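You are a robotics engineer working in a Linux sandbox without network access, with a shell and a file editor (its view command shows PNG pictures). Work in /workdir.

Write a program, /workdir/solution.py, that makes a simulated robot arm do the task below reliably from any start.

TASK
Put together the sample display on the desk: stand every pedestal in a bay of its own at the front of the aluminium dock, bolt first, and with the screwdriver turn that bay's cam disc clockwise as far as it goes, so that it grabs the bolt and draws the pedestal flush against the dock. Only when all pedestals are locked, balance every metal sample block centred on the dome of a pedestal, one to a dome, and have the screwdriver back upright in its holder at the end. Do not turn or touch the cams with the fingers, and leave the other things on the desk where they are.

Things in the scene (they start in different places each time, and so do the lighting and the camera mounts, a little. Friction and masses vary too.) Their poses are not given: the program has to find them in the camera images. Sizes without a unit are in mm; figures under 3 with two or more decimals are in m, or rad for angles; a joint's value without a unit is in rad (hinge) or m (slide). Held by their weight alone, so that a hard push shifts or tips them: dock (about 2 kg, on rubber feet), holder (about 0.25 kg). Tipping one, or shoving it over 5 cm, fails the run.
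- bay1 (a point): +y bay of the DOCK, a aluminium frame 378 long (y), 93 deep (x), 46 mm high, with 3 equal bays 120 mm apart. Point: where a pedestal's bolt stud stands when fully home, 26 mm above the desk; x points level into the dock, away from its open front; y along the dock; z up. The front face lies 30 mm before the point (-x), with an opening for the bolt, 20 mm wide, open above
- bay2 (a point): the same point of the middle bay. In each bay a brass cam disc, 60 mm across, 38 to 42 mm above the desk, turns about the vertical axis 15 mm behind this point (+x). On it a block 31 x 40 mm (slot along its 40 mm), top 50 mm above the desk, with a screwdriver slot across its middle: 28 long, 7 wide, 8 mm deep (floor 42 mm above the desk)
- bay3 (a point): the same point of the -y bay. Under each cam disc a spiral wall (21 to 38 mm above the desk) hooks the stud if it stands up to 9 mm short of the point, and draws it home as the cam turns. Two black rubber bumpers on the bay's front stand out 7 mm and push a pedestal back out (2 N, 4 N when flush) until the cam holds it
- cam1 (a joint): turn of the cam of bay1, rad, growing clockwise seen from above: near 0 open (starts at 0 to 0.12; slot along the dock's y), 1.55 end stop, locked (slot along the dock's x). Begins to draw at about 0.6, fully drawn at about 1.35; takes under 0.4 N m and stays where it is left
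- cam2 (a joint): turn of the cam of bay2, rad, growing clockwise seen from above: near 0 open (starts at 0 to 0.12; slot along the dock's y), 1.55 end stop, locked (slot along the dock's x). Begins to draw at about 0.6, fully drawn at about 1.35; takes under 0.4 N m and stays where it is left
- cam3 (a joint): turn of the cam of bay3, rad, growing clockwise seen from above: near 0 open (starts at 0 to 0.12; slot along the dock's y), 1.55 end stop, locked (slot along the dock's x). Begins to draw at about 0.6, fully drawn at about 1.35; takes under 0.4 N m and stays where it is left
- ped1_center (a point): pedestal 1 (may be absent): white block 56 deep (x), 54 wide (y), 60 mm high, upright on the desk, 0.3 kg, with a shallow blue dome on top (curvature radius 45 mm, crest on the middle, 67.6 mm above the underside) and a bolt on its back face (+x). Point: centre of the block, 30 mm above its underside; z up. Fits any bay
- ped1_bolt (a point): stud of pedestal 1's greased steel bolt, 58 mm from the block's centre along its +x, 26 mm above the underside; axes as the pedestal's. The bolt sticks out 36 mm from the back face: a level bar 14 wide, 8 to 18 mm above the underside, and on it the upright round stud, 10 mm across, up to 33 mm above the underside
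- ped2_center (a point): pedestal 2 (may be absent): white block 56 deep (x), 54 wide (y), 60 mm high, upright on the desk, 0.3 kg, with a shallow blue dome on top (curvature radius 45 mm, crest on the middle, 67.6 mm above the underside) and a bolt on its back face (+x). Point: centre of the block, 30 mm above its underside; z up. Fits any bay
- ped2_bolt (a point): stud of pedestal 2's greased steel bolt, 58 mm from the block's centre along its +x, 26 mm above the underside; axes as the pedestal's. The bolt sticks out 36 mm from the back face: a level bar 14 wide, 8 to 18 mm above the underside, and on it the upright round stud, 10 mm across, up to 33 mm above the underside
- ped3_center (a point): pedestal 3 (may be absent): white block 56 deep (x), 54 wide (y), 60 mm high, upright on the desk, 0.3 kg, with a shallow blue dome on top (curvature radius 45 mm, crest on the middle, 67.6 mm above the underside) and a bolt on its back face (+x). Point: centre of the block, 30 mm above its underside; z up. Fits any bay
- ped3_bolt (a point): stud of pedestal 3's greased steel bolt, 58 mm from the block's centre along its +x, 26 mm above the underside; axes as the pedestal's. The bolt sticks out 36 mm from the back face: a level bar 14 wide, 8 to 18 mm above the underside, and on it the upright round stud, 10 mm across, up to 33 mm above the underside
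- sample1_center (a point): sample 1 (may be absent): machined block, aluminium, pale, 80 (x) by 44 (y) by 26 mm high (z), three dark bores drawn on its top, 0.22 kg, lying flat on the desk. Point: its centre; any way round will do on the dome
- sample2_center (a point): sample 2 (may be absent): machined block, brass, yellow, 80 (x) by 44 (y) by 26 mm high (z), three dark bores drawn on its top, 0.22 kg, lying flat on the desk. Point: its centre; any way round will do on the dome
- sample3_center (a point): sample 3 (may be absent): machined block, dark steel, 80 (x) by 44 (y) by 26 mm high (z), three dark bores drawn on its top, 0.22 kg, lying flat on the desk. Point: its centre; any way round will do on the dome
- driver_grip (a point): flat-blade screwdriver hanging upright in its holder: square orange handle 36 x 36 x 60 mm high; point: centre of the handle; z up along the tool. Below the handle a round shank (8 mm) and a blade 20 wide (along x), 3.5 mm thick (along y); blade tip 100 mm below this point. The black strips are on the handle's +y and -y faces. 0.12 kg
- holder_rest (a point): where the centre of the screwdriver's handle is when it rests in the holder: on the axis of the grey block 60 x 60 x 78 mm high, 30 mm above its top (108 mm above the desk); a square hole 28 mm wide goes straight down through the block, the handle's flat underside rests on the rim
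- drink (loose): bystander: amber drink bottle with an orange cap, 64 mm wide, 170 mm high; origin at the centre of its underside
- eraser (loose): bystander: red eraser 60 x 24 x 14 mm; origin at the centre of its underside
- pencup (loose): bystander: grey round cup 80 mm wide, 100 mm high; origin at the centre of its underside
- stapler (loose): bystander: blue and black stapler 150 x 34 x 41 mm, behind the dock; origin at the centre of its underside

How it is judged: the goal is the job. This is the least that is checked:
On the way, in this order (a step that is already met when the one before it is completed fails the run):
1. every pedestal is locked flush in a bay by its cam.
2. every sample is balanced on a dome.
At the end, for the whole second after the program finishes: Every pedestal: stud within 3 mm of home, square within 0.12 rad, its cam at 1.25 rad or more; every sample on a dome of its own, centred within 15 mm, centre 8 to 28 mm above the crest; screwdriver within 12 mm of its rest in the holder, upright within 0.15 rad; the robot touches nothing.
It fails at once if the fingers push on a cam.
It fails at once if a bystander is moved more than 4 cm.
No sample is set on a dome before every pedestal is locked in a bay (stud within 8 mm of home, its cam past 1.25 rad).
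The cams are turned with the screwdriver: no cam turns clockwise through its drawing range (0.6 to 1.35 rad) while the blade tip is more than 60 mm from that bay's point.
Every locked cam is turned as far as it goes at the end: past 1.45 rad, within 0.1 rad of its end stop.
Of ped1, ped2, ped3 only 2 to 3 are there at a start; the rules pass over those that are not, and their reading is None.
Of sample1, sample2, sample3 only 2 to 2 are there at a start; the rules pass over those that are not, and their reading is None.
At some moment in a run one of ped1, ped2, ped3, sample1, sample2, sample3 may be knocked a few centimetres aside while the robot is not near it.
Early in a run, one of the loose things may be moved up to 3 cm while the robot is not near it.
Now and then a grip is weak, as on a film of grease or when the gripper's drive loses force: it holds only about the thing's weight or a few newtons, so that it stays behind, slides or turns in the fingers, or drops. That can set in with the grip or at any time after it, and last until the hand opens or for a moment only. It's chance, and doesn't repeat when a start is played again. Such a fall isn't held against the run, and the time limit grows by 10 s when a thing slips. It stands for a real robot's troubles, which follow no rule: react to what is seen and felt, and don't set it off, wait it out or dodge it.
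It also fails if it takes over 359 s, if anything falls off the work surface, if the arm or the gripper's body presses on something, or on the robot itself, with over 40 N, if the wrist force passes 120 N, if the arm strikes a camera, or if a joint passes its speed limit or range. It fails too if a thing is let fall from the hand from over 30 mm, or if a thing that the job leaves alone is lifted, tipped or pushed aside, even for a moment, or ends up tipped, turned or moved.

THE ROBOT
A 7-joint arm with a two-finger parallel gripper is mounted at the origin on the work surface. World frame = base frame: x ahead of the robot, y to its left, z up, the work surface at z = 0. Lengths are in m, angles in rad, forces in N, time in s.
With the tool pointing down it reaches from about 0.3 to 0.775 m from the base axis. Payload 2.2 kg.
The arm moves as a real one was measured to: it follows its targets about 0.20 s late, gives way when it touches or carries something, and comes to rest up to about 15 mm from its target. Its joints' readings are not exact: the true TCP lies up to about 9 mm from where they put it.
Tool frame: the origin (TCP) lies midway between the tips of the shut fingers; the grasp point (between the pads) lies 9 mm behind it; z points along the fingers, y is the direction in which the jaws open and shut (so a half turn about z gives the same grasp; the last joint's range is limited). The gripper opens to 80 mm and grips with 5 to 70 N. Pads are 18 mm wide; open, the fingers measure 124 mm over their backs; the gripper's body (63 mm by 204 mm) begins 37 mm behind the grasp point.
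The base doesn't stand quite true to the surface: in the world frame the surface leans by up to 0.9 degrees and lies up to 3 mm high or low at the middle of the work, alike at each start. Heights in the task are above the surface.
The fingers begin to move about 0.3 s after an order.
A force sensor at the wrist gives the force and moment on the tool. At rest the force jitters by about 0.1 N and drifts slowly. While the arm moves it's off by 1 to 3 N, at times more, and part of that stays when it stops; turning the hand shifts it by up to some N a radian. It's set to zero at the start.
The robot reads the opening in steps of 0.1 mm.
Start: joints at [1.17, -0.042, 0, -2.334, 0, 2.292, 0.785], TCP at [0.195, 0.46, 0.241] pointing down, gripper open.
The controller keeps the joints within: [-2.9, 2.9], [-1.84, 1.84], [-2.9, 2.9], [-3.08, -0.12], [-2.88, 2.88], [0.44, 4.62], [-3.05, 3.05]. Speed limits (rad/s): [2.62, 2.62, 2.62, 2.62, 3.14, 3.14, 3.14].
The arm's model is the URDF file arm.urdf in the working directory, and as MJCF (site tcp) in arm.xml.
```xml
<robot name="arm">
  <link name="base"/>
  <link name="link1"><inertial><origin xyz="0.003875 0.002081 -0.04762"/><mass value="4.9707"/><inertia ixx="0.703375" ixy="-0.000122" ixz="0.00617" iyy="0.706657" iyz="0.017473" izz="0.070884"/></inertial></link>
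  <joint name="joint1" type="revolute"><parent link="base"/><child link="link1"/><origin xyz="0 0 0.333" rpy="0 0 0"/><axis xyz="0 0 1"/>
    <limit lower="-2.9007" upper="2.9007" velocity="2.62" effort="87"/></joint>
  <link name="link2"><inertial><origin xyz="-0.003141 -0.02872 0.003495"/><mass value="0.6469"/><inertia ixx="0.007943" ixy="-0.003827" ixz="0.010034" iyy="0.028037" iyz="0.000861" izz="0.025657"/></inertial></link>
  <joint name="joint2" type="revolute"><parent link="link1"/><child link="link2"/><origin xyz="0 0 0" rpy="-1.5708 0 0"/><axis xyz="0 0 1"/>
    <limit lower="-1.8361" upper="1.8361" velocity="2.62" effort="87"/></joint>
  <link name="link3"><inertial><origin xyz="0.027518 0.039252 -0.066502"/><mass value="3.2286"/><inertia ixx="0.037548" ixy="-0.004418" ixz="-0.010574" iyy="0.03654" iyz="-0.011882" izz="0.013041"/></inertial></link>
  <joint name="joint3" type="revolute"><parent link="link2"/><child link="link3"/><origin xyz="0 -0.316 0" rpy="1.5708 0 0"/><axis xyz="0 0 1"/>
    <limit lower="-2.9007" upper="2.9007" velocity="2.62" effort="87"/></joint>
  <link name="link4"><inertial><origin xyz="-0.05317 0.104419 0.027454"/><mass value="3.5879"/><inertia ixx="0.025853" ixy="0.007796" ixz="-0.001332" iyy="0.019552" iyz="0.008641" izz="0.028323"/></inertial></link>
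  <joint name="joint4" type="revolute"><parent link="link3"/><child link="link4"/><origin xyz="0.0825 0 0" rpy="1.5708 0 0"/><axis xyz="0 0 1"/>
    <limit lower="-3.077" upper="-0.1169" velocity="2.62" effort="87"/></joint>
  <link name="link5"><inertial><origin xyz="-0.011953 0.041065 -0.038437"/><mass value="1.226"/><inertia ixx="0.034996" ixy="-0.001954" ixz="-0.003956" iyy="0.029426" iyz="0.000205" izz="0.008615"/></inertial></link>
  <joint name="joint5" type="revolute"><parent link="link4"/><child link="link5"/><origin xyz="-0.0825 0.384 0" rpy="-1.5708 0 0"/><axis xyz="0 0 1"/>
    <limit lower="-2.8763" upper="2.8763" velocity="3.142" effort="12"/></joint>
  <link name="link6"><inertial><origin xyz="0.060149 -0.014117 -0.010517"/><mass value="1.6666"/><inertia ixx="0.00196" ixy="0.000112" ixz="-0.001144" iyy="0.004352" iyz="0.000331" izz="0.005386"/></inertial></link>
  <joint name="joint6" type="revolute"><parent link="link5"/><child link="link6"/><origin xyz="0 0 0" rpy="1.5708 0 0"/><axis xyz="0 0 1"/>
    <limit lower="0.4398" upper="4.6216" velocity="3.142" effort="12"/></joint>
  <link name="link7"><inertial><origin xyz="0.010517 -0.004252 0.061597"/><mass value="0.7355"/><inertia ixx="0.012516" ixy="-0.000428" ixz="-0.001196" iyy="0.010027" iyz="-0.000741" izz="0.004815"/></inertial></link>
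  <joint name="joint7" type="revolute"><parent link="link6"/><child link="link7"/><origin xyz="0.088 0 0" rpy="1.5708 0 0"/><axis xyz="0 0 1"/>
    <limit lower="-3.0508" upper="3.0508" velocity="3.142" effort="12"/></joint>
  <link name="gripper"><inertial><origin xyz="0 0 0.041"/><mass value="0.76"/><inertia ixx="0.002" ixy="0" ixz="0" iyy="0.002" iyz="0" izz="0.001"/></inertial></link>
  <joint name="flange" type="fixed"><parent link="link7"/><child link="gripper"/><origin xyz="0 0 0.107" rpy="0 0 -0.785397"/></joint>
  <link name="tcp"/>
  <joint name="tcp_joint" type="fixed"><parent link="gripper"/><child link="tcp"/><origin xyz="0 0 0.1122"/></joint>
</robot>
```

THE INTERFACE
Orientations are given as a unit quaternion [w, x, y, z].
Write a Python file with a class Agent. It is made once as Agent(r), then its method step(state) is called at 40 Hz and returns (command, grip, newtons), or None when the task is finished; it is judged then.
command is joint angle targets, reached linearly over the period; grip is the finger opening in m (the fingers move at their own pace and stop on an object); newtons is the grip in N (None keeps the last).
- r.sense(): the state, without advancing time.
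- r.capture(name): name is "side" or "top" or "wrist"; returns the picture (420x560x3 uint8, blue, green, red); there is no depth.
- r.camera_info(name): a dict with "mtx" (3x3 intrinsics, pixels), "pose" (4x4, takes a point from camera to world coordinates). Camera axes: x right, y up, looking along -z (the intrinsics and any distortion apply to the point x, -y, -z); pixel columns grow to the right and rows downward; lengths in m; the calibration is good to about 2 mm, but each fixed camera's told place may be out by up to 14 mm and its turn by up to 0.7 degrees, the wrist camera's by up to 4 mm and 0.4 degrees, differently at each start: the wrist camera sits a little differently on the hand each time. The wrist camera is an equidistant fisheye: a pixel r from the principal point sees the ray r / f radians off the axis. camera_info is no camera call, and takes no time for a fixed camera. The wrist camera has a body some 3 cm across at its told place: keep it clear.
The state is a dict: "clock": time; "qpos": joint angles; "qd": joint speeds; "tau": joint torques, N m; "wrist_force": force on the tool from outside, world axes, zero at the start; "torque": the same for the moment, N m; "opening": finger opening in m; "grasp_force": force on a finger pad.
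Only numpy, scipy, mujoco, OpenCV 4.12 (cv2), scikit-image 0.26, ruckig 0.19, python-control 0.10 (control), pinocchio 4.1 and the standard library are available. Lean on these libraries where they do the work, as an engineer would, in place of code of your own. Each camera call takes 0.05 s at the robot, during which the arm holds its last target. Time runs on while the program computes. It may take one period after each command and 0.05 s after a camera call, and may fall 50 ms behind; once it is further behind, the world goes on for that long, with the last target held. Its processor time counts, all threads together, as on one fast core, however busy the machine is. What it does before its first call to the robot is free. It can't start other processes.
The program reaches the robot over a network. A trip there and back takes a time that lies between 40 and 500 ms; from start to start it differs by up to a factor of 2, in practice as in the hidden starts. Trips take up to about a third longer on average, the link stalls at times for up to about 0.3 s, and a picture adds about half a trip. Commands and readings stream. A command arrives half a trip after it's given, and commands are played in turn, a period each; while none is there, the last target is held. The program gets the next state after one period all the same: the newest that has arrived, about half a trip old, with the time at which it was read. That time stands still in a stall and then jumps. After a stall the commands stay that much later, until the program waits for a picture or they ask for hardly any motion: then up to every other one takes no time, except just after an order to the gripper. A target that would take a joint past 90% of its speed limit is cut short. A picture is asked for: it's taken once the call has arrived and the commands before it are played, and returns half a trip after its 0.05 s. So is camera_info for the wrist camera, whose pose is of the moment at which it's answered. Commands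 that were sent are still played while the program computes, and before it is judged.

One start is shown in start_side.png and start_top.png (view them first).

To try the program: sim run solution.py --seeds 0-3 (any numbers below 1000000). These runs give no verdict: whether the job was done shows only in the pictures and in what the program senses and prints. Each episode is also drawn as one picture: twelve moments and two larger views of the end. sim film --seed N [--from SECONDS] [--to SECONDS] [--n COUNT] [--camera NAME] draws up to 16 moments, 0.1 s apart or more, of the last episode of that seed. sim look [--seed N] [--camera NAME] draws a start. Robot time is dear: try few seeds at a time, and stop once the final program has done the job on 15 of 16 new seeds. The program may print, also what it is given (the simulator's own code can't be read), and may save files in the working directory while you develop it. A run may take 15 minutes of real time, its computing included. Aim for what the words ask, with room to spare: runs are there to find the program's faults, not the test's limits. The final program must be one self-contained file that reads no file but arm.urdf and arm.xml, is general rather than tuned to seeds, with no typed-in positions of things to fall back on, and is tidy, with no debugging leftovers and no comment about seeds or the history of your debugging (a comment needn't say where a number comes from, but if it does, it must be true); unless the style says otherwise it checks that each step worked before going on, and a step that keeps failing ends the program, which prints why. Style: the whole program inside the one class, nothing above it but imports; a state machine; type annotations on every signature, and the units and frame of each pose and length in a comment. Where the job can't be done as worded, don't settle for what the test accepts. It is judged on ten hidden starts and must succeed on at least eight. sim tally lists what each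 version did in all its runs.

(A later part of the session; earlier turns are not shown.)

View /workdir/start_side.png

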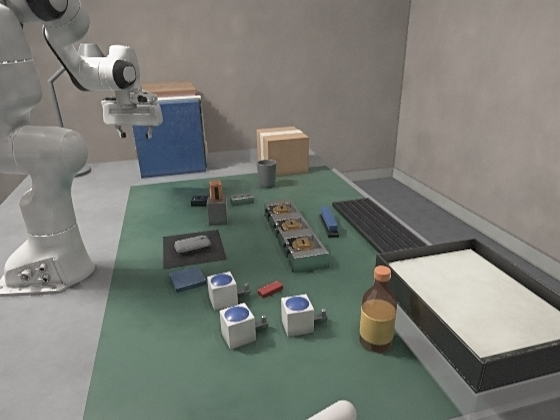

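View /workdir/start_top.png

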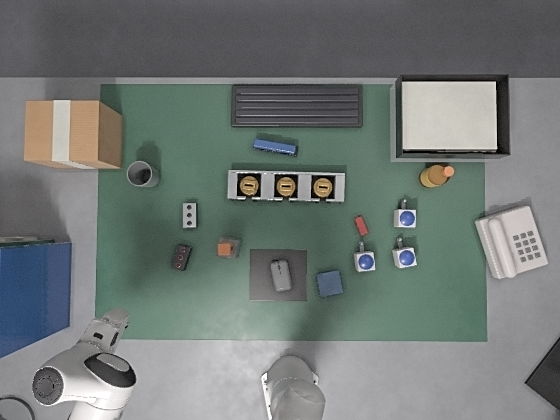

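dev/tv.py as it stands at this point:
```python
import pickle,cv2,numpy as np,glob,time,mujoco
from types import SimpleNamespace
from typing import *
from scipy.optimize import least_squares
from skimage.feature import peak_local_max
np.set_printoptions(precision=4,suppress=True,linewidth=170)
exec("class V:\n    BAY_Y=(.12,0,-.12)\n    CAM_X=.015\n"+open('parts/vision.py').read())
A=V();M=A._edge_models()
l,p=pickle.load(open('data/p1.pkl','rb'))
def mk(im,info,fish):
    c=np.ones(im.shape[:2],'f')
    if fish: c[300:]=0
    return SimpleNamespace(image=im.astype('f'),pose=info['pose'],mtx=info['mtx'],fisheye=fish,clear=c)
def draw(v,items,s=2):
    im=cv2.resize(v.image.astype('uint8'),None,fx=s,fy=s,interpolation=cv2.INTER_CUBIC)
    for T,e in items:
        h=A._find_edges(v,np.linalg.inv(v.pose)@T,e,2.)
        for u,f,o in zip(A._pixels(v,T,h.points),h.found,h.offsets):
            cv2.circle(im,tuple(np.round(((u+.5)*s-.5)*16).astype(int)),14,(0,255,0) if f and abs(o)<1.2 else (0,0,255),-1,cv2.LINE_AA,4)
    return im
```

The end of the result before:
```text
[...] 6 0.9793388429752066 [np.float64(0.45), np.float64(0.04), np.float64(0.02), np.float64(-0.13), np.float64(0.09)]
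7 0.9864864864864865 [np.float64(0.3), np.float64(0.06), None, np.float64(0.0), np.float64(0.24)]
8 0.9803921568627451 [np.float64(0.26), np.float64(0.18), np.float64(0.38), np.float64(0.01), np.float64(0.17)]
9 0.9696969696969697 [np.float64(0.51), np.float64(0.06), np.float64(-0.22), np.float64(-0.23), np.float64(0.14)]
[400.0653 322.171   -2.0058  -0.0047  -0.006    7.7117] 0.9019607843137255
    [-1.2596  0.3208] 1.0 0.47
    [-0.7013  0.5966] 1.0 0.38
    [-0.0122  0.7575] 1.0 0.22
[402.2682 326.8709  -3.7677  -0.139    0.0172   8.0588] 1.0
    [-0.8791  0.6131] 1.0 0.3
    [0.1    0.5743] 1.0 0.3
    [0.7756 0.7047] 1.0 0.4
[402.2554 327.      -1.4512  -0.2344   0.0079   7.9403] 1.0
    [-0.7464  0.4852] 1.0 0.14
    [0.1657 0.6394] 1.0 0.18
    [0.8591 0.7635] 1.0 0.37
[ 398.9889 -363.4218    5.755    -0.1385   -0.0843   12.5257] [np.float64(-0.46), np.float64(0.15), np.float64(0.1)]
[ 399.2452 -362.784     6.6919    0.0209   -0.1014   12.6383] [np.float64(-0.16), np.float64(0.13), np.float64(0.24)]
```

```bash
cd /workdir; cat > parts/motion.py <<'E'
    # ------------------------------------------------------------------ arm

    def _kinematics(self, joints: np.ndarray) -> tuple[np.ndarray, np.ndarray]:
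        """Pose of the hand frame (world) and the TCP's Jacobian (world axes) at `joints` (rad)."""
        self.data.qpos[:] = joints
        mujoco.mj_kinematics(self.model, self.data)
        mujoco.mj_comPos(self.model, self.data)
        jacobian = np.zeros((6, 7))
        mujoco.mj_jacSite(self.model, self.data, jacobian[:3], jacobian[3:], 0)
        hand = self._pose(self.data.site_xpos[0])
        hand[:3, :3] = self.data.site_xmat[0].reshape(3, 3) * (1, -1, -1)
        return hand, jacobian

    def _hand(self) -> np.ndarray:
        """Pose of the hand frame (world) by the latest joint readings."""
        return self._kinematics(self.state["qpos"])[0]

    def _spot_pose(self, spot: Sequence[float]) -> np.ndarray:
        """Pose of the hand frame (world) at a spot."""
        return self._pose(spot[:3], spot[3])

    def _spot_now(self) -> np.ndarray:
        """The spot the hand is at by the latest joint readings."""
        hand = self._hand()
        return np.r_[hand[:3, 3], self.spot[3] + self._wrap(self._yaw(hand) - self.spot[3])]

    def _solve_joints(self, spot: np.ndarray) -> np.ndarray:
        """Joints (rad) near the present reference that put the hand at a spot; joints 3 and 5 stay put."""
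        joints, goal = self.joints.copy(), self._spot_pose(spot)
        weight = np.array([1, 1, 1, 0.05, 0.05, 0.05])
        for _ in range(3):
            hand, jacobian = self._kinematics(joints)
            error = np.r_[goal[:3, 3] - hand[:3, 3], cv2.Rodrigues(goal[:3, :3] @ hand[:3, :3].T)[0].ravel()]
            joints[self.DRIVEN] += np.linalg.lstsq(weight[:, None] * jacobian[:, self.DRIVEN], weight * error)[0]
        return np.clip(joints, self.model.jnt_range[:, 0] + 0.05, self.model.jnt_range[:, 1] - 0.05)

    def _impedance(self, joints: np.ndarray) -> tuple[np.ndarray, np.ndarray, np.ndarray]:
        """The arm's joint stiffness (N m/rad), damping (N m s/rad) and the torques (N m) that the load takes."""
        hand, jacobian = self._kinematics(joints)
        flange = jacobian.copy()
        flange[:3] += np.cross(jacobian[3:].T, self.FLANGE * hand[:3, 2]).T
        return (np.diag(self.JOINT_STIFFNESS) + flange.T @ np.diag(self.HAND_STIFFNESS) @ flange,
                np.diag(self.JOINT_DAMPING) + flange.T @ np.diag(self.HAND_DAMPING) @ flange,
                jacobian[2] * 9.81 * (self.held.mass if self.held else 0.0))

    def _servo(self) -> np.ndarray:
        """Joint targets (rad): the reference plus the lead that makes the soft arm supply what the motion takes."""
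        joints = self._solve_joints(self.spot)
        speed = (joints - self.joints) / self.PERIOD
        self.heading = np.clip(self.heading + (joints - self.joints) / 0.0003, -1, 1)
        stiffness, damping, load = self._impedance(joints)
        mujoco.mj_crb(self.model, self.data)
        inertial = np.zeros(7)
        mujoco.mj_mulM(self.model, self.data, inertial, (speed - self.speed) / self.PERIOD)
        torque = inertial + damping @ speed + load + self.bias + self.friction * self.heading
        change = np.linalg.solve(stiffness, torque) - self.lead
        self.lead += change * min(1.0, 0.02 / (np.abs(change).max() + 1e-9))
        self.joints, self.speed = joints, speed
        return joints + self.lead

    def _jump(self, spot: np.ndarray) -> None:
        """Put the reference at rest at a spot, with the joints left to their friction."""
        self.spot = np.array(spot)
        self.joints = self._solve_joints(self.spot)
        self.speed, self.heading = np.zeros(7), np.zeros(7)
        self.plan.current_position = self.spot
        self.plan.current_velocity = self.plan.current_acceleration = np.zeros(len(spot))

    def _pause(self, seconds: float) -> Steps:
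        """Hold the reference for a while."""
        for _ in range(round(seconds / self.PERIOD)):
            yield

    def _rest(self) -> Steps:
        """Wait until all commands are played and the arm stands still, then tare the wrist sensor."""
        yield from self._pause(0.1)
        self.robot.camera_info("wrist")
        recent: deque[dict[str, Any]] = deque(maxlen=5)
        for _ in range(80):
            yield
            if not recent or self.state["clock"] > recent[-1]["clock"]:
                recent.append(self.state)
            if len(recent) == 5 and np.ptp([s["qpos"] for s in recent], axis=0).max() < 0.0003:
                break
        self.tare = np.mean([np.r_[s["wrist_force"], s["torque"]] for s in recent], axis=0)

    def _move(self, goal: Sequence[float], speed: float, turn: float = 1.5, blend: float = 0.0,
              until: Callable[[], bool] | None = None) -> Generator[None, None, bool]:
        """Move straight to a spot at up to `speed` (m/s) and `turn` (rad/s); True if `until` stopped it.

        With `blend` (s) it hands over to the next move that long before the end.
        """
        span = np.abs(np.subtract(goal, self.spot)[:3]) + 1e-9
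        share = np.maximum(span / np.linalg.norm(span), 0.4 if until is None else 0.05)
        self.plan.target_position = list(goal)
        self.plan.max_velocity = np.r_[speed * share, turn]
        self.plan.max_acceleration = [0.7, 0.7, 0.7, 3.0]
        self.plan.max_jerk = [4.0, 4.0, 4.0, 15.0]
        output = OutputParameter(len(goal))
        self.planner.reset()
        while True:
            result = self.planner.update(self.plan, output)
            output.pass_to_input(self.plan)
            self.spot = np.array(output.new_position)
            yield
            if until is not None and until():
                self._jump(self._spot_now())
                return True
            self._watch()
            if result != Result.Working or output.trajectory.duration - output.time < blend:
                return False

    def _settle(self, tolerance: float) -> Steps:
        """Bring the free hand within `tolerance` (m) of the reference, learning each joint's friction on the way."""
        for _ in range(6):
            yield from self._rest()
            self._watch()
            actual = np.array(self.state["qpos"])
            stiffness, _, load = self._impedance(actual)
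            torque = stiffness @ (self.joints + self.lead - actual) - load
            for j in self.DRIVEN:
                # A joint that slid to a halt rests at the edge of its friction; one that didn't start is short of it.
                way = self.slid[j] or np.trunc(self.heading[j])
                gain = self.belief[j] @ (1, way)
                surprise = torque[j] - self.bias[j] - way * self.friction[j]
                if not self.slid[j]:
                    surprise = way * (max(way * surprise, 0.0) + 0.08 * self.friction[j])
                if way:
                    self.belief[j][0, 0] += (0.08 * self.friction[j]) ** 2
                    gain = self.belief[j] @ (1, way)
                    gain /= gain @ (1, way) + (0.03 * self.friction[j]) ** 2
                    self.bias[j] += gain[0] * surprise
                    self.friction[j] = np.clip(self.friction[j] + gain[1] * surprise,
                                               0.5 * self.FRICTION[j], 1.6 * self.FRICTION[j])
                    self.belief[j] -= np.outer(gain, (1, way) @ self.belief[j])
            self.slid[:] = 0
            self.joints[[2, 4]] = np.clip(actual[[2, 4]], -0.015, 0.015)
            self._jump(self.spot)
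            error = (self.spot - self._spot_now()) * (1, 1, 1, 0.06)
            self.dbg = np.round(error * 1e3, 1), _  # DEV
            if np.linalg.norm(error) < tolerance:
                return
            off = (self.joints - actual) * self.LEVER
            self.heading = np.sign(off) * (np.abs(off) > tolerance / 4)
            yield from self._pause(0.15)

E
cat > dev/tm.py <<'E'
import numpy as np,cv2,mujoco,sys,time
from typing import *
from collections import deque
from types import SimpleNamespace
from ruckig import *
np.set_printoptions(precision=2,suppress=True,linewidth=170)
Steps=Iterator
exec('''class A:
    PERIOD=.025;DRIVEN=[0,1,3,5,6];FLANGE=.1122
    JOINT_STIFFNESS=(40,30,50,25,35,25,10);HAND_STIFFNESS=(400,400,400,15,15,15)
    JOINT_DAMPING=(4.6,6.9,5.7,5.7,3.4,2.3,1.1);HAND_DAMPING=(37,37,37,2,2,2)
    FRICTION=np.array([.72,1.1,.65,.95,.6,.65,.4]);LEVER=np.array([.5,.55,0,.45,0,.3,.06])
    def _watch(s):pass
'''+open('parts/vision.py').read()+open('parts/motion.py').read())
class W:
    def __init__(s,seed):
        g=s.g=np.random.default_rng(seed);s.m=mujoco.MjModel.from_xml_path('arm.xml');s.m.opt.timestep=.0025;s.m.opt.integrator=3
        s.m.opt.gravity[:]=0;s.m.dof_frictionloss[:]=A.FRICTION*g.uniform(.75,1.25,7);s.m.dof_solimp[:]=[.9999,.9999,.001,.5,2];s.m.dof_solref[:]=[.005,1]
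        s.d=mujoco.MjData(s.m);s.d.qpos[:]=[1.17,-.042,0,-2.334,0,2.292,.785];s.c=s.d.qpos.copy();s.n=4;s.cq=deque([s.c.copy()]*s.n);s.sq=deque([s.st()]*s.n);s.k=g.uniform(-.03,.03);s.g0=mujoco.MjModel.from_xml_path('arm.xml');s.d0=mujoco.MjData(s.g0);s.tr=[]
    def st(s): return dict(clock=s.d.time,qpos=s.d.qpos+s.g.normal(0,3e-5,7),qd=s.d.qvel+s.g.normal(0,1e-3,7),wrist_force=np.zeros(3),torque=np.zeros(3))
    def tick(s,c):
        s.cq.append(c);c=s.cq.popleft();s.d0.qpos[:]=s.d.qpos;mujoco.mj_forward(s.g0,s.d0)
        a=np.zeros((6,7));mujoco.mj_jac(s.g0,s.d0,a[:3],a[3:],s.d0.xpos[8],8)
        K=np.diag(A.JOINT_STIFFNESS)+a.T@np.diag([370,370,400,15,14,14])@a;D=np.diag([4,6,5,5,3,2,1])*1.25+a.T@np.diag(A.HAND_DAMPING)@a
        for i in range(10):
            s.d.qfrc_applied[:]=K@(s.c+(c-s.c)*(i+1)/10-s.d.qpos)-D@s.d.qvel+s.k*s.d0.qfrc_bias;mujoco.mj_step(s.m,s.d)
        s.c=c;s.sq.append(s.st());s.cur=s.sq.popleft();s.tr.append(s.d.site_xpos[0].copy());return s.cur
    def camera_info(s,n):
        for _ in range(2*s.n): s.tick(s.cq[-1])
for seed in range(3):
    w=W(seed);a=A();a.robot=w;a.model=mujoco.MjModel.from_xml_path('arm.xml');a.data=mujoco.MjData(a.model);a.state=w.st();a.joints=w.c.copy();a.held=None
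    a.plan=InputParameter(4);a.plan.synchronization=Synchronization.Phase;a.planner=Ruckig(4,.025);a.spot=np.r_[a._hand()[:3,3],1.17];a._jump(a.spot);a.lead=np.zeros(7);a.bias=np.zeros(7);a.friction=A.FRICTION.copy();a.slid=np.zeros(7)
    a.belief=[np.diag([(.5*f)**2,(.2*f)**2]) for f in A.FRICTION]
    def run():
        for g in ([.55,0,.17,0],[.35,-.35,.1,.3],[.5,.1,.08,0],[.4,.2,.16,0],[.62,.1,.16,1.57],[.62,0,.16,1.57],[.5,.42,.08,0]):
            yield from a._move(g,.3);t=w.d.time
            yield from a._settle(.0006);o=f'{a.dbg[0]} {w.d.time-t:.1f}s';g=np.array(g)+[.002,-.001,0,.01]
            yield from a._move(g,.05);t=w.d.time
            yield from a._settle(.0006);o+=f' | {a.dbg[0]} {w.d.time-t:.1f}s';n=len(w.tr)
            yield from a._move(g-[0,0,.04,0],.03);yield from a._rest()
            print(o,'descent',np.abs(np.array(w.tr[n:])[:,:2]-g[:2]).max(0)*1e3,(a.spot-a._spot_now())*1e3)
    for _ in run():
        a.state=w.tick(a._servo());v=a.state['qd'];a.slid=np.where(np.abs(v)>.004,np.sign(v),a.slid)
    print(a.friction,w.m.dof_frictionloss,w.d.time)
E
python dev/tm.py
```

```text
[-0.1 -0.   0.1 -0.1] 2.2s | [-0.  -0.3 -0.   0.1] 0.4s descent [1.14 0.24] [ 0.99 -0.25  0.26  1.45]
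[ 0.1  0.  -0.2  0. ] 0.4s | [ 0.9 -1.   0.  -0. ] 3.4s descent [0.71 0.78] [ 0.15 -0.19  0.4  -0.45]
[-0.5 -0.   0.1 -0. ] 1.1s | [0.2 0.  0.1 0. ] 0.4s descent [1.59 0.29] [ 1.13  0.17 -0.18  0.2 ]
[-0.   0.3 -0.3  0.1] 1.4s | [ 0.  -0.1 -0.1  0. ] 0.4s descent [1.63 0.8 ] [ 1.43  0.73 -0.12  0.38]
[-0.2  0.   0.2  0. ] 1.2s | [-0.  -0.1 -0.  -0. ] 0.4s descent [2.1  0.26] [ 1.96  0.21 -0.12 -0.17]
[-0.5 -0.2 -0.  -0. ] 1.0s | [-0.2  0.1  0.1  0. ] 1.2s descent [1.95 0.04] [ 1.81  0.06 -0.37  0.34]
[ 0.  -0.1 -0.1 -0. ] 3.5s | [ 0.5 -0.  -0.3  0. ] 0.4s descent [1.69 0.88] [ 1.36  0.58 -0.5  -0.04]
[0.75 0.95 0.65 0.74 0.6  0.51 0.43] [0.77 0.97 0.5  0.72 0.69 0.78 0.42] 45.72499999999466
[-0.   0.1 -0.  -0. ] 1.1s | [ 0.  -0.4  0.1  0.3] 0.4s descent [1.48 0.35] [-1.48 -0.34  0.35  4.34]
[-0.1  0.2 -0.   0.1] 0.4s | [ 0.1  0.  -0.   0. ] 0.4s descent [0.22 0.15] [-0.06  0.16  0.36  0.1 ]
[ 0.   0.   0.1 -0.1] 0.4s | [-0.  -0.1 -0.   0. ] 0.4s descent [0.25 0.11] [-0.09 -0.15  0.41  0.32]
[-0.1  0.2  0.   0.1] 1.4s | [ 0.2  0.3 -0.3  0. ] 0.4s descent [0.3 0.4] [0.15 0.33 0.29 0.69]
[-0.2  0.   0.6  0. ] 0.5s | [-0.1 -0.1  0.1 -0. ] 0.4s descent [0.36 0.07] [ 0.28  0.05  0.34 -0.06]
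[-0.8 -0.2  0.  -0. ] 3.5s | [-1.3 -0.  -0.4  0. ] 3.6s descent [1.29 0.04] [-1.16 -0.04  0.29  0.44]
[0.1 0.4 0.  0. ] 3.1s | [ 0.1 -0.1 -0.2  0. ] 0.4s descent [0.25 0.15] [-0.06 -0.15  0.28  0.23]
[0.7  1.3  0.65 0.97 0.6  0.63 0.48] [0.72 1.35 0.53 1.16 0.54 0.63 0.47] 44.69999999999559
[-0.1 -0.1  0.2  0.1] 2.0s | [-0.   0.1 -0.1 -0.2] 0.4s descent [0.89 0.1 ] [ 0.83  0.08  0.3  -3.75]
[0.1 0.1 0.2 0. ] 0.4s | [ 0.   0.  -0.2 -0. ] 3.3s descent [0.18 0.17] [-0.08  0.16  0.08 -0.06]
[-0.4 -0.2 -0.  -0. ] 1.1s | [ 0.2 -0.1 -0.1 -0. ] 0.4s descent [1.41 0.12] [ 1.03  0.04 -0.27 -0.09]
[ 0.2 -0.3 -0.1 -0. ] 0.6s | [-0.1  0.3 -0.   0. ] 0.4s descent [1.06 0.92] [ 1.    0.89 -0.1   0.49]
[ 0. -0.  0.  0.] 0.5s | [-0.  0. -0.  0.] 0.4s descent [1.53 0.26] [ 1.46  0.25 -0.01  0.08]
[-0.5 -0.2 -0.1 -0. ] 1.0s | [-0.5  0.1 -0.1  0. ] 1.1s descent [1.19 0.03] [ 1.13  0.08 -0.01  0.39]
[-1.9 -1.3  0.5  0. ] 3.6s | [ 0.1 -0.  -0.2  0. ] 2.3s descent [2.41 1.94] [ 2.17  1.79 -0.19  0.19]
[0.6  0.98 0.65 0.57 0.6  0.46 0.35] [0.63 0.99 0.75 0.76 0.63 0.72 0.34] 45.77499999999461
```

```bash
cd /workdir; python - <<'E'
s=open('parts/motion.py').read()
a=s.index("    def _settle(")
s=s[:a]+'''    def _learn_friction(self, tolerance: float) -> None:
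        """Kalman update of each joint's torque bias and friction from where the free arm came to rest.

        A joint that slid to a halt rests at the edge of its friction; one that stayed more than
        `tolerance` (m, at the TCP) behind its reference has not reached that edge yet.
        """
        actual = np.array(self.state["qpos"])
        stiffness, _, load = self._impedance(actual)
        torque = stiffness @ (self.joints + self.lead - actual) - load
        travel = min(np.linalg.norm(self.spot[:3] - self.learned_at[:3]), 0.2)
        for j in self.DRIVEN:
            way = np.trunc(self.heading[j])
            surprise = torque[j] - self.bias[j] - way * self.friction[j]
            self.belief[j][0, 0] += (self.FRICTION[j] * (0.02 + 0.7 * travel)) ** 2
            if self.slid[j] != way and way * (self.joints[j] - actual[j]) * self.LEVER[j] > tolerance:
                surprise = way * (max(way * surprise, 0.0) + 0.1 * self.friction[j])
                self.belief[j][1, 1] += (0.05 * self.FRICTION[j]) ** 2
            elif self.slid[j] != way or not way:
                continue
            gain = self.belief[j] @ (1, way)
            gain /= gain @ (1, way) + (0.02 * self.FRICTION[j]) ** 2
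            self.bias[j] += gain[0] * surprise
            self.friction[j] = np.clip(self.friction[j] + gain[1] * surprise,
                                       0.6 * self.FRICTION[j], 1.5 * self.FRICTION[j])
            self.belief[j] -= np.outer(gain, (1, way) @ self.belief[j])
        self.slid, self.learned_at = np.zeros(7), self.spot

    def _settle(self, tolerance: float) -> Steps:
        """Bring the free hand within `tolerance` (m) of the reference, as far as a few nudges can."""
        for nudges_left in range(5, -1, -1):
            yield from self._rest()
            self._watch()
            self._learn_friction(0.0002)
            actual = np.array(self.state["qpos"])
            self.joints[[2, 4]] = np.clip(actual[[2, 4]], -0.015, 0.015)
            self._jump(self.spot)
            error = (self.spot - self._spot_now()) * (1, 1, 1, self.LEVER[6])
            self.dbg = np.round(error * 1e3, 1), 5 - nudges_left  # DEV
            if np.linalg.norm(error) < tolerance or not nudges_left:
                return
            off = (self.joints - actual) * self.LEVER
            self.heading = np.sign(off) * (np.abs(off) > 0.0002)
            yield from self._pause(0.15)

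'''
open('parts/motion.py','w').write(s)
s=open('dev/tm.py').read().replace("a.slid=np.zeros(7)","a.slid=np.zeros(7);a.learned_at=a.spot").replace("range(3)","range(4)").replace("v=a.state['qd'];a.slid=np.where(np.abs(v)>.004,np.sign(v),a.slid)","v=a.state['qpos']-an;mv=np.abs(v)>.0003;a.slid=np.where(mv,np.sign(v),a.slid);an=np.where(mv,a.state['qpos'],an)").replace("    for _ in run():","    an=a.state['qpos']\n    for _ in run():")
open('dev/tm.py','w').write(s)
E
python dev/tm.py
```

```text
[-0.5 -0.   0.2 -0.1] 3.6s | [ 1.2 -0.3  0.7  0.1] 4.6s descent [1.34 0.27] [ 0.66 -0.28  2.55  0.93]
[ 0.7 -0.9  0.2  0.1] 4.6s | [ 1.1 -0.9  0.   0.1] 4.7s descent [1.15 1.03] [-0.75  1.02  1.95  1.66]
[ 1.5  0.5  0.2 -0.1] 4.6s | [ 0.2 -0.3 -0.3  0.1] 2.1s descent [0.33 0.37] [-0.17 -0.38  0.39  1.69]
[ 0.1 -0.2 -0.6 -0. ] 3.6s | [ 0.2 -0.3  0.4  0.1] 2.8s descent [1.49 0.34] [1.39 0.26 0.87 1.82]
[-0.2 -0.3 -0.2  0. ] 1.9s | [-0.4 -0.1 -0.4  0. ] 1.9s descent [0.7  0.15] [-0.67 -0.21  1.86  0.32]
[-0.7  0.   1.1  0. ] 3.3s | [-0.3 -0.5  1.1  0. ] 3.4s descent [0.56 0.44] [-0.37 -0.45  1.83  0.09]
[-0.4  0.   1.3  0. ] 3.4s | [-0.1  0.2  0.2  0. ] 1.2s descent [0.92 0.47] [-0.93 -0.5   1.02  0.5 ]
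[0.74 1.06 0.65 0.85 0.6  0.86 0.43] [0.77 0.97 0.5  0.72 0.69 0.78 0.42] 73.79999999996913
[-0.4  0.2  0.6 -0.2] 3.5s | [-0.4 -0.2  0.6  0.1] 3.3s descent [1.07 0.21] [-1.07 -0.22  1.02  1.94]
[-0.5  0.3  0.7  0.2] 3.3s | [-0.  -0.1  0.7  0.2] 3.3s descent [0.12 0.27] [-0.15 -0.05  0.95  3.09]
[0.3 0.2 0.8 0.1] 3.4s | [ 0.3 -0.3 -0.1  0.4] 1.0s descent [0.36 0.45] [-0.05 -0.47  0.21  5.62]
[0.4 0.  0.8 0.1] 3.5s | [ 0.3 -0.2  0.2  0.4] 1.1s descent [0.66 0.25] [ 0.6  -0.09 -0.09  5.92]
[-0.3  0.2  0.  -0. ] 0.5s | [-0.1  0.2  0.1 -0. ] 0.4s descent [0.39 0.31] [ 0.33  0.3   0.71 -0.58]
[-0.4  0.1  1.3 -0.1] 3.3s | [-0.1  0.3  0.1 -0. ] 0.4s descent [0.52 0.26] [ 0.47  0.21  0.65 -0.61]
[-0.4 -0.1  0.2  0.1] 1.1s | [-0.1 -0.2  0.3  0. ] 0.4s descent [0.23 0.31] [-0.25 -0.31  0.54 -0.09]
[0.75 1.14 0.65 1.29 0.6  0.63 0.5 ] [0.72 1.35 0.53 1.16 0.54 0.63 0.47] 56.6749999999847
[-0.1  0.2  0.1  0.1] 2.0s | [ 0.   0.3 -0.1 -0.1] 0.4s descent [1.67 0.34] [ 1.61  0.32  0.34 -1.86]
[ 0.3  0.4  0.2 -0.1] 0.4s | [-0.1 -0.2  0.  -0.2] 0.4s descent [0.31 0.59] [ 0.03 -0.35  0.16 -2.54]
[ 0.1 -0.4  0.   0.1] 0.4s | [-0.1  0.4 -0.  -0.1] 0.4s descent [0.54 0.57] [ 0.18  0.52  0.14 -1.65]
[-0.1  0.2  0.1  0.2] 1.4s | [-0.2  0.4 -0.  -0.1] 0.4s descent [1.22 1.04] [ 1.19  1.03  0.32 -1.65]
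[-0.   0.3 -0.  -0.1] 0.5s | [-0.1  0.3 -0.  -0.1] 0.4s descent [1.59 0.55] [ 1.53  0.57  0.31 -1.84]
[-0.2 -0.4  0.3 -0.2] 1.2s | [-0.2  0.1  0.1 -0.1] 0.4s descent [1.52 0.15] [ 1.45  0.2   0.54 -1.86]
[-0.1 -0.1  0.   0.2] 1.0s | [-0.2 -0.1  0.2 -0.1] 0.4s descent [0.24 0.18] [-0.21 -0.    0.44 -1.91]
[0.71 1.   0.65 0.93 0.6  0.72 0.4 ] [0.63 0.99 0.75 0.76 0.63 0.72 0.34] 38.05000000000164
[-0.3 -0.5 -2.7 -0.1] 3.4s | [ 0.3 -0.5 -2.  -0.1] 3.3s descent [0.75 0.53] [ 0.71 -0.52 -2.38 -1.27]
[-0.3 -0.6 -1.6 -0.1] 3.8s | [-0.2 -0.1  0.1  0. ] 2.1s descent [0.21 0.29] [-0.11 -0.11  0.04  0.43]
[-0.  -0.1 -0.2 -0. ] 0.4s | [-0.  -0.1 -0.3 -0. ] 1.0s descent [0.43 0.12] [ 0.15 -0.09 -0.18 -0.63]
[ 0.  -0.1 -0.1  0. ] 2.1s | [ 0.  -0.1 -0.1 -0. ] 1.3s descent [0.15 0.13] [ 0.12 -0.06  1.1  -0.75]
[ 0.  -0.1 -0.5 -0. ] 1.0s | [-0.  -0.1 -0.6 -0. ] 1.0s descent [0.44 0.15] [ 0.37 -0.03 -0.18 -0.21]
[-0.2 -0.2 -0.4 -0. ] 1.1s | [-0.2 -0.  -0.5 -0.1] 1.0s descent [0.4  0.09] [ 0.35 -0.06 -0.13 -1.03]
[-0.3  0.4 -0.7  0.1] 3.4s | [-0.3  0.4  0.2 -0. ] 1.1s descent [0.36 0.56] [-0.3   0.36  0.13 -0.68]
[0.46 1.13 0.65 1.07 0.6  0.64 0.41] [0.57 0.96 0.75 0.99 0.48 0.63 0.4 ] 54.12499999998702
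```

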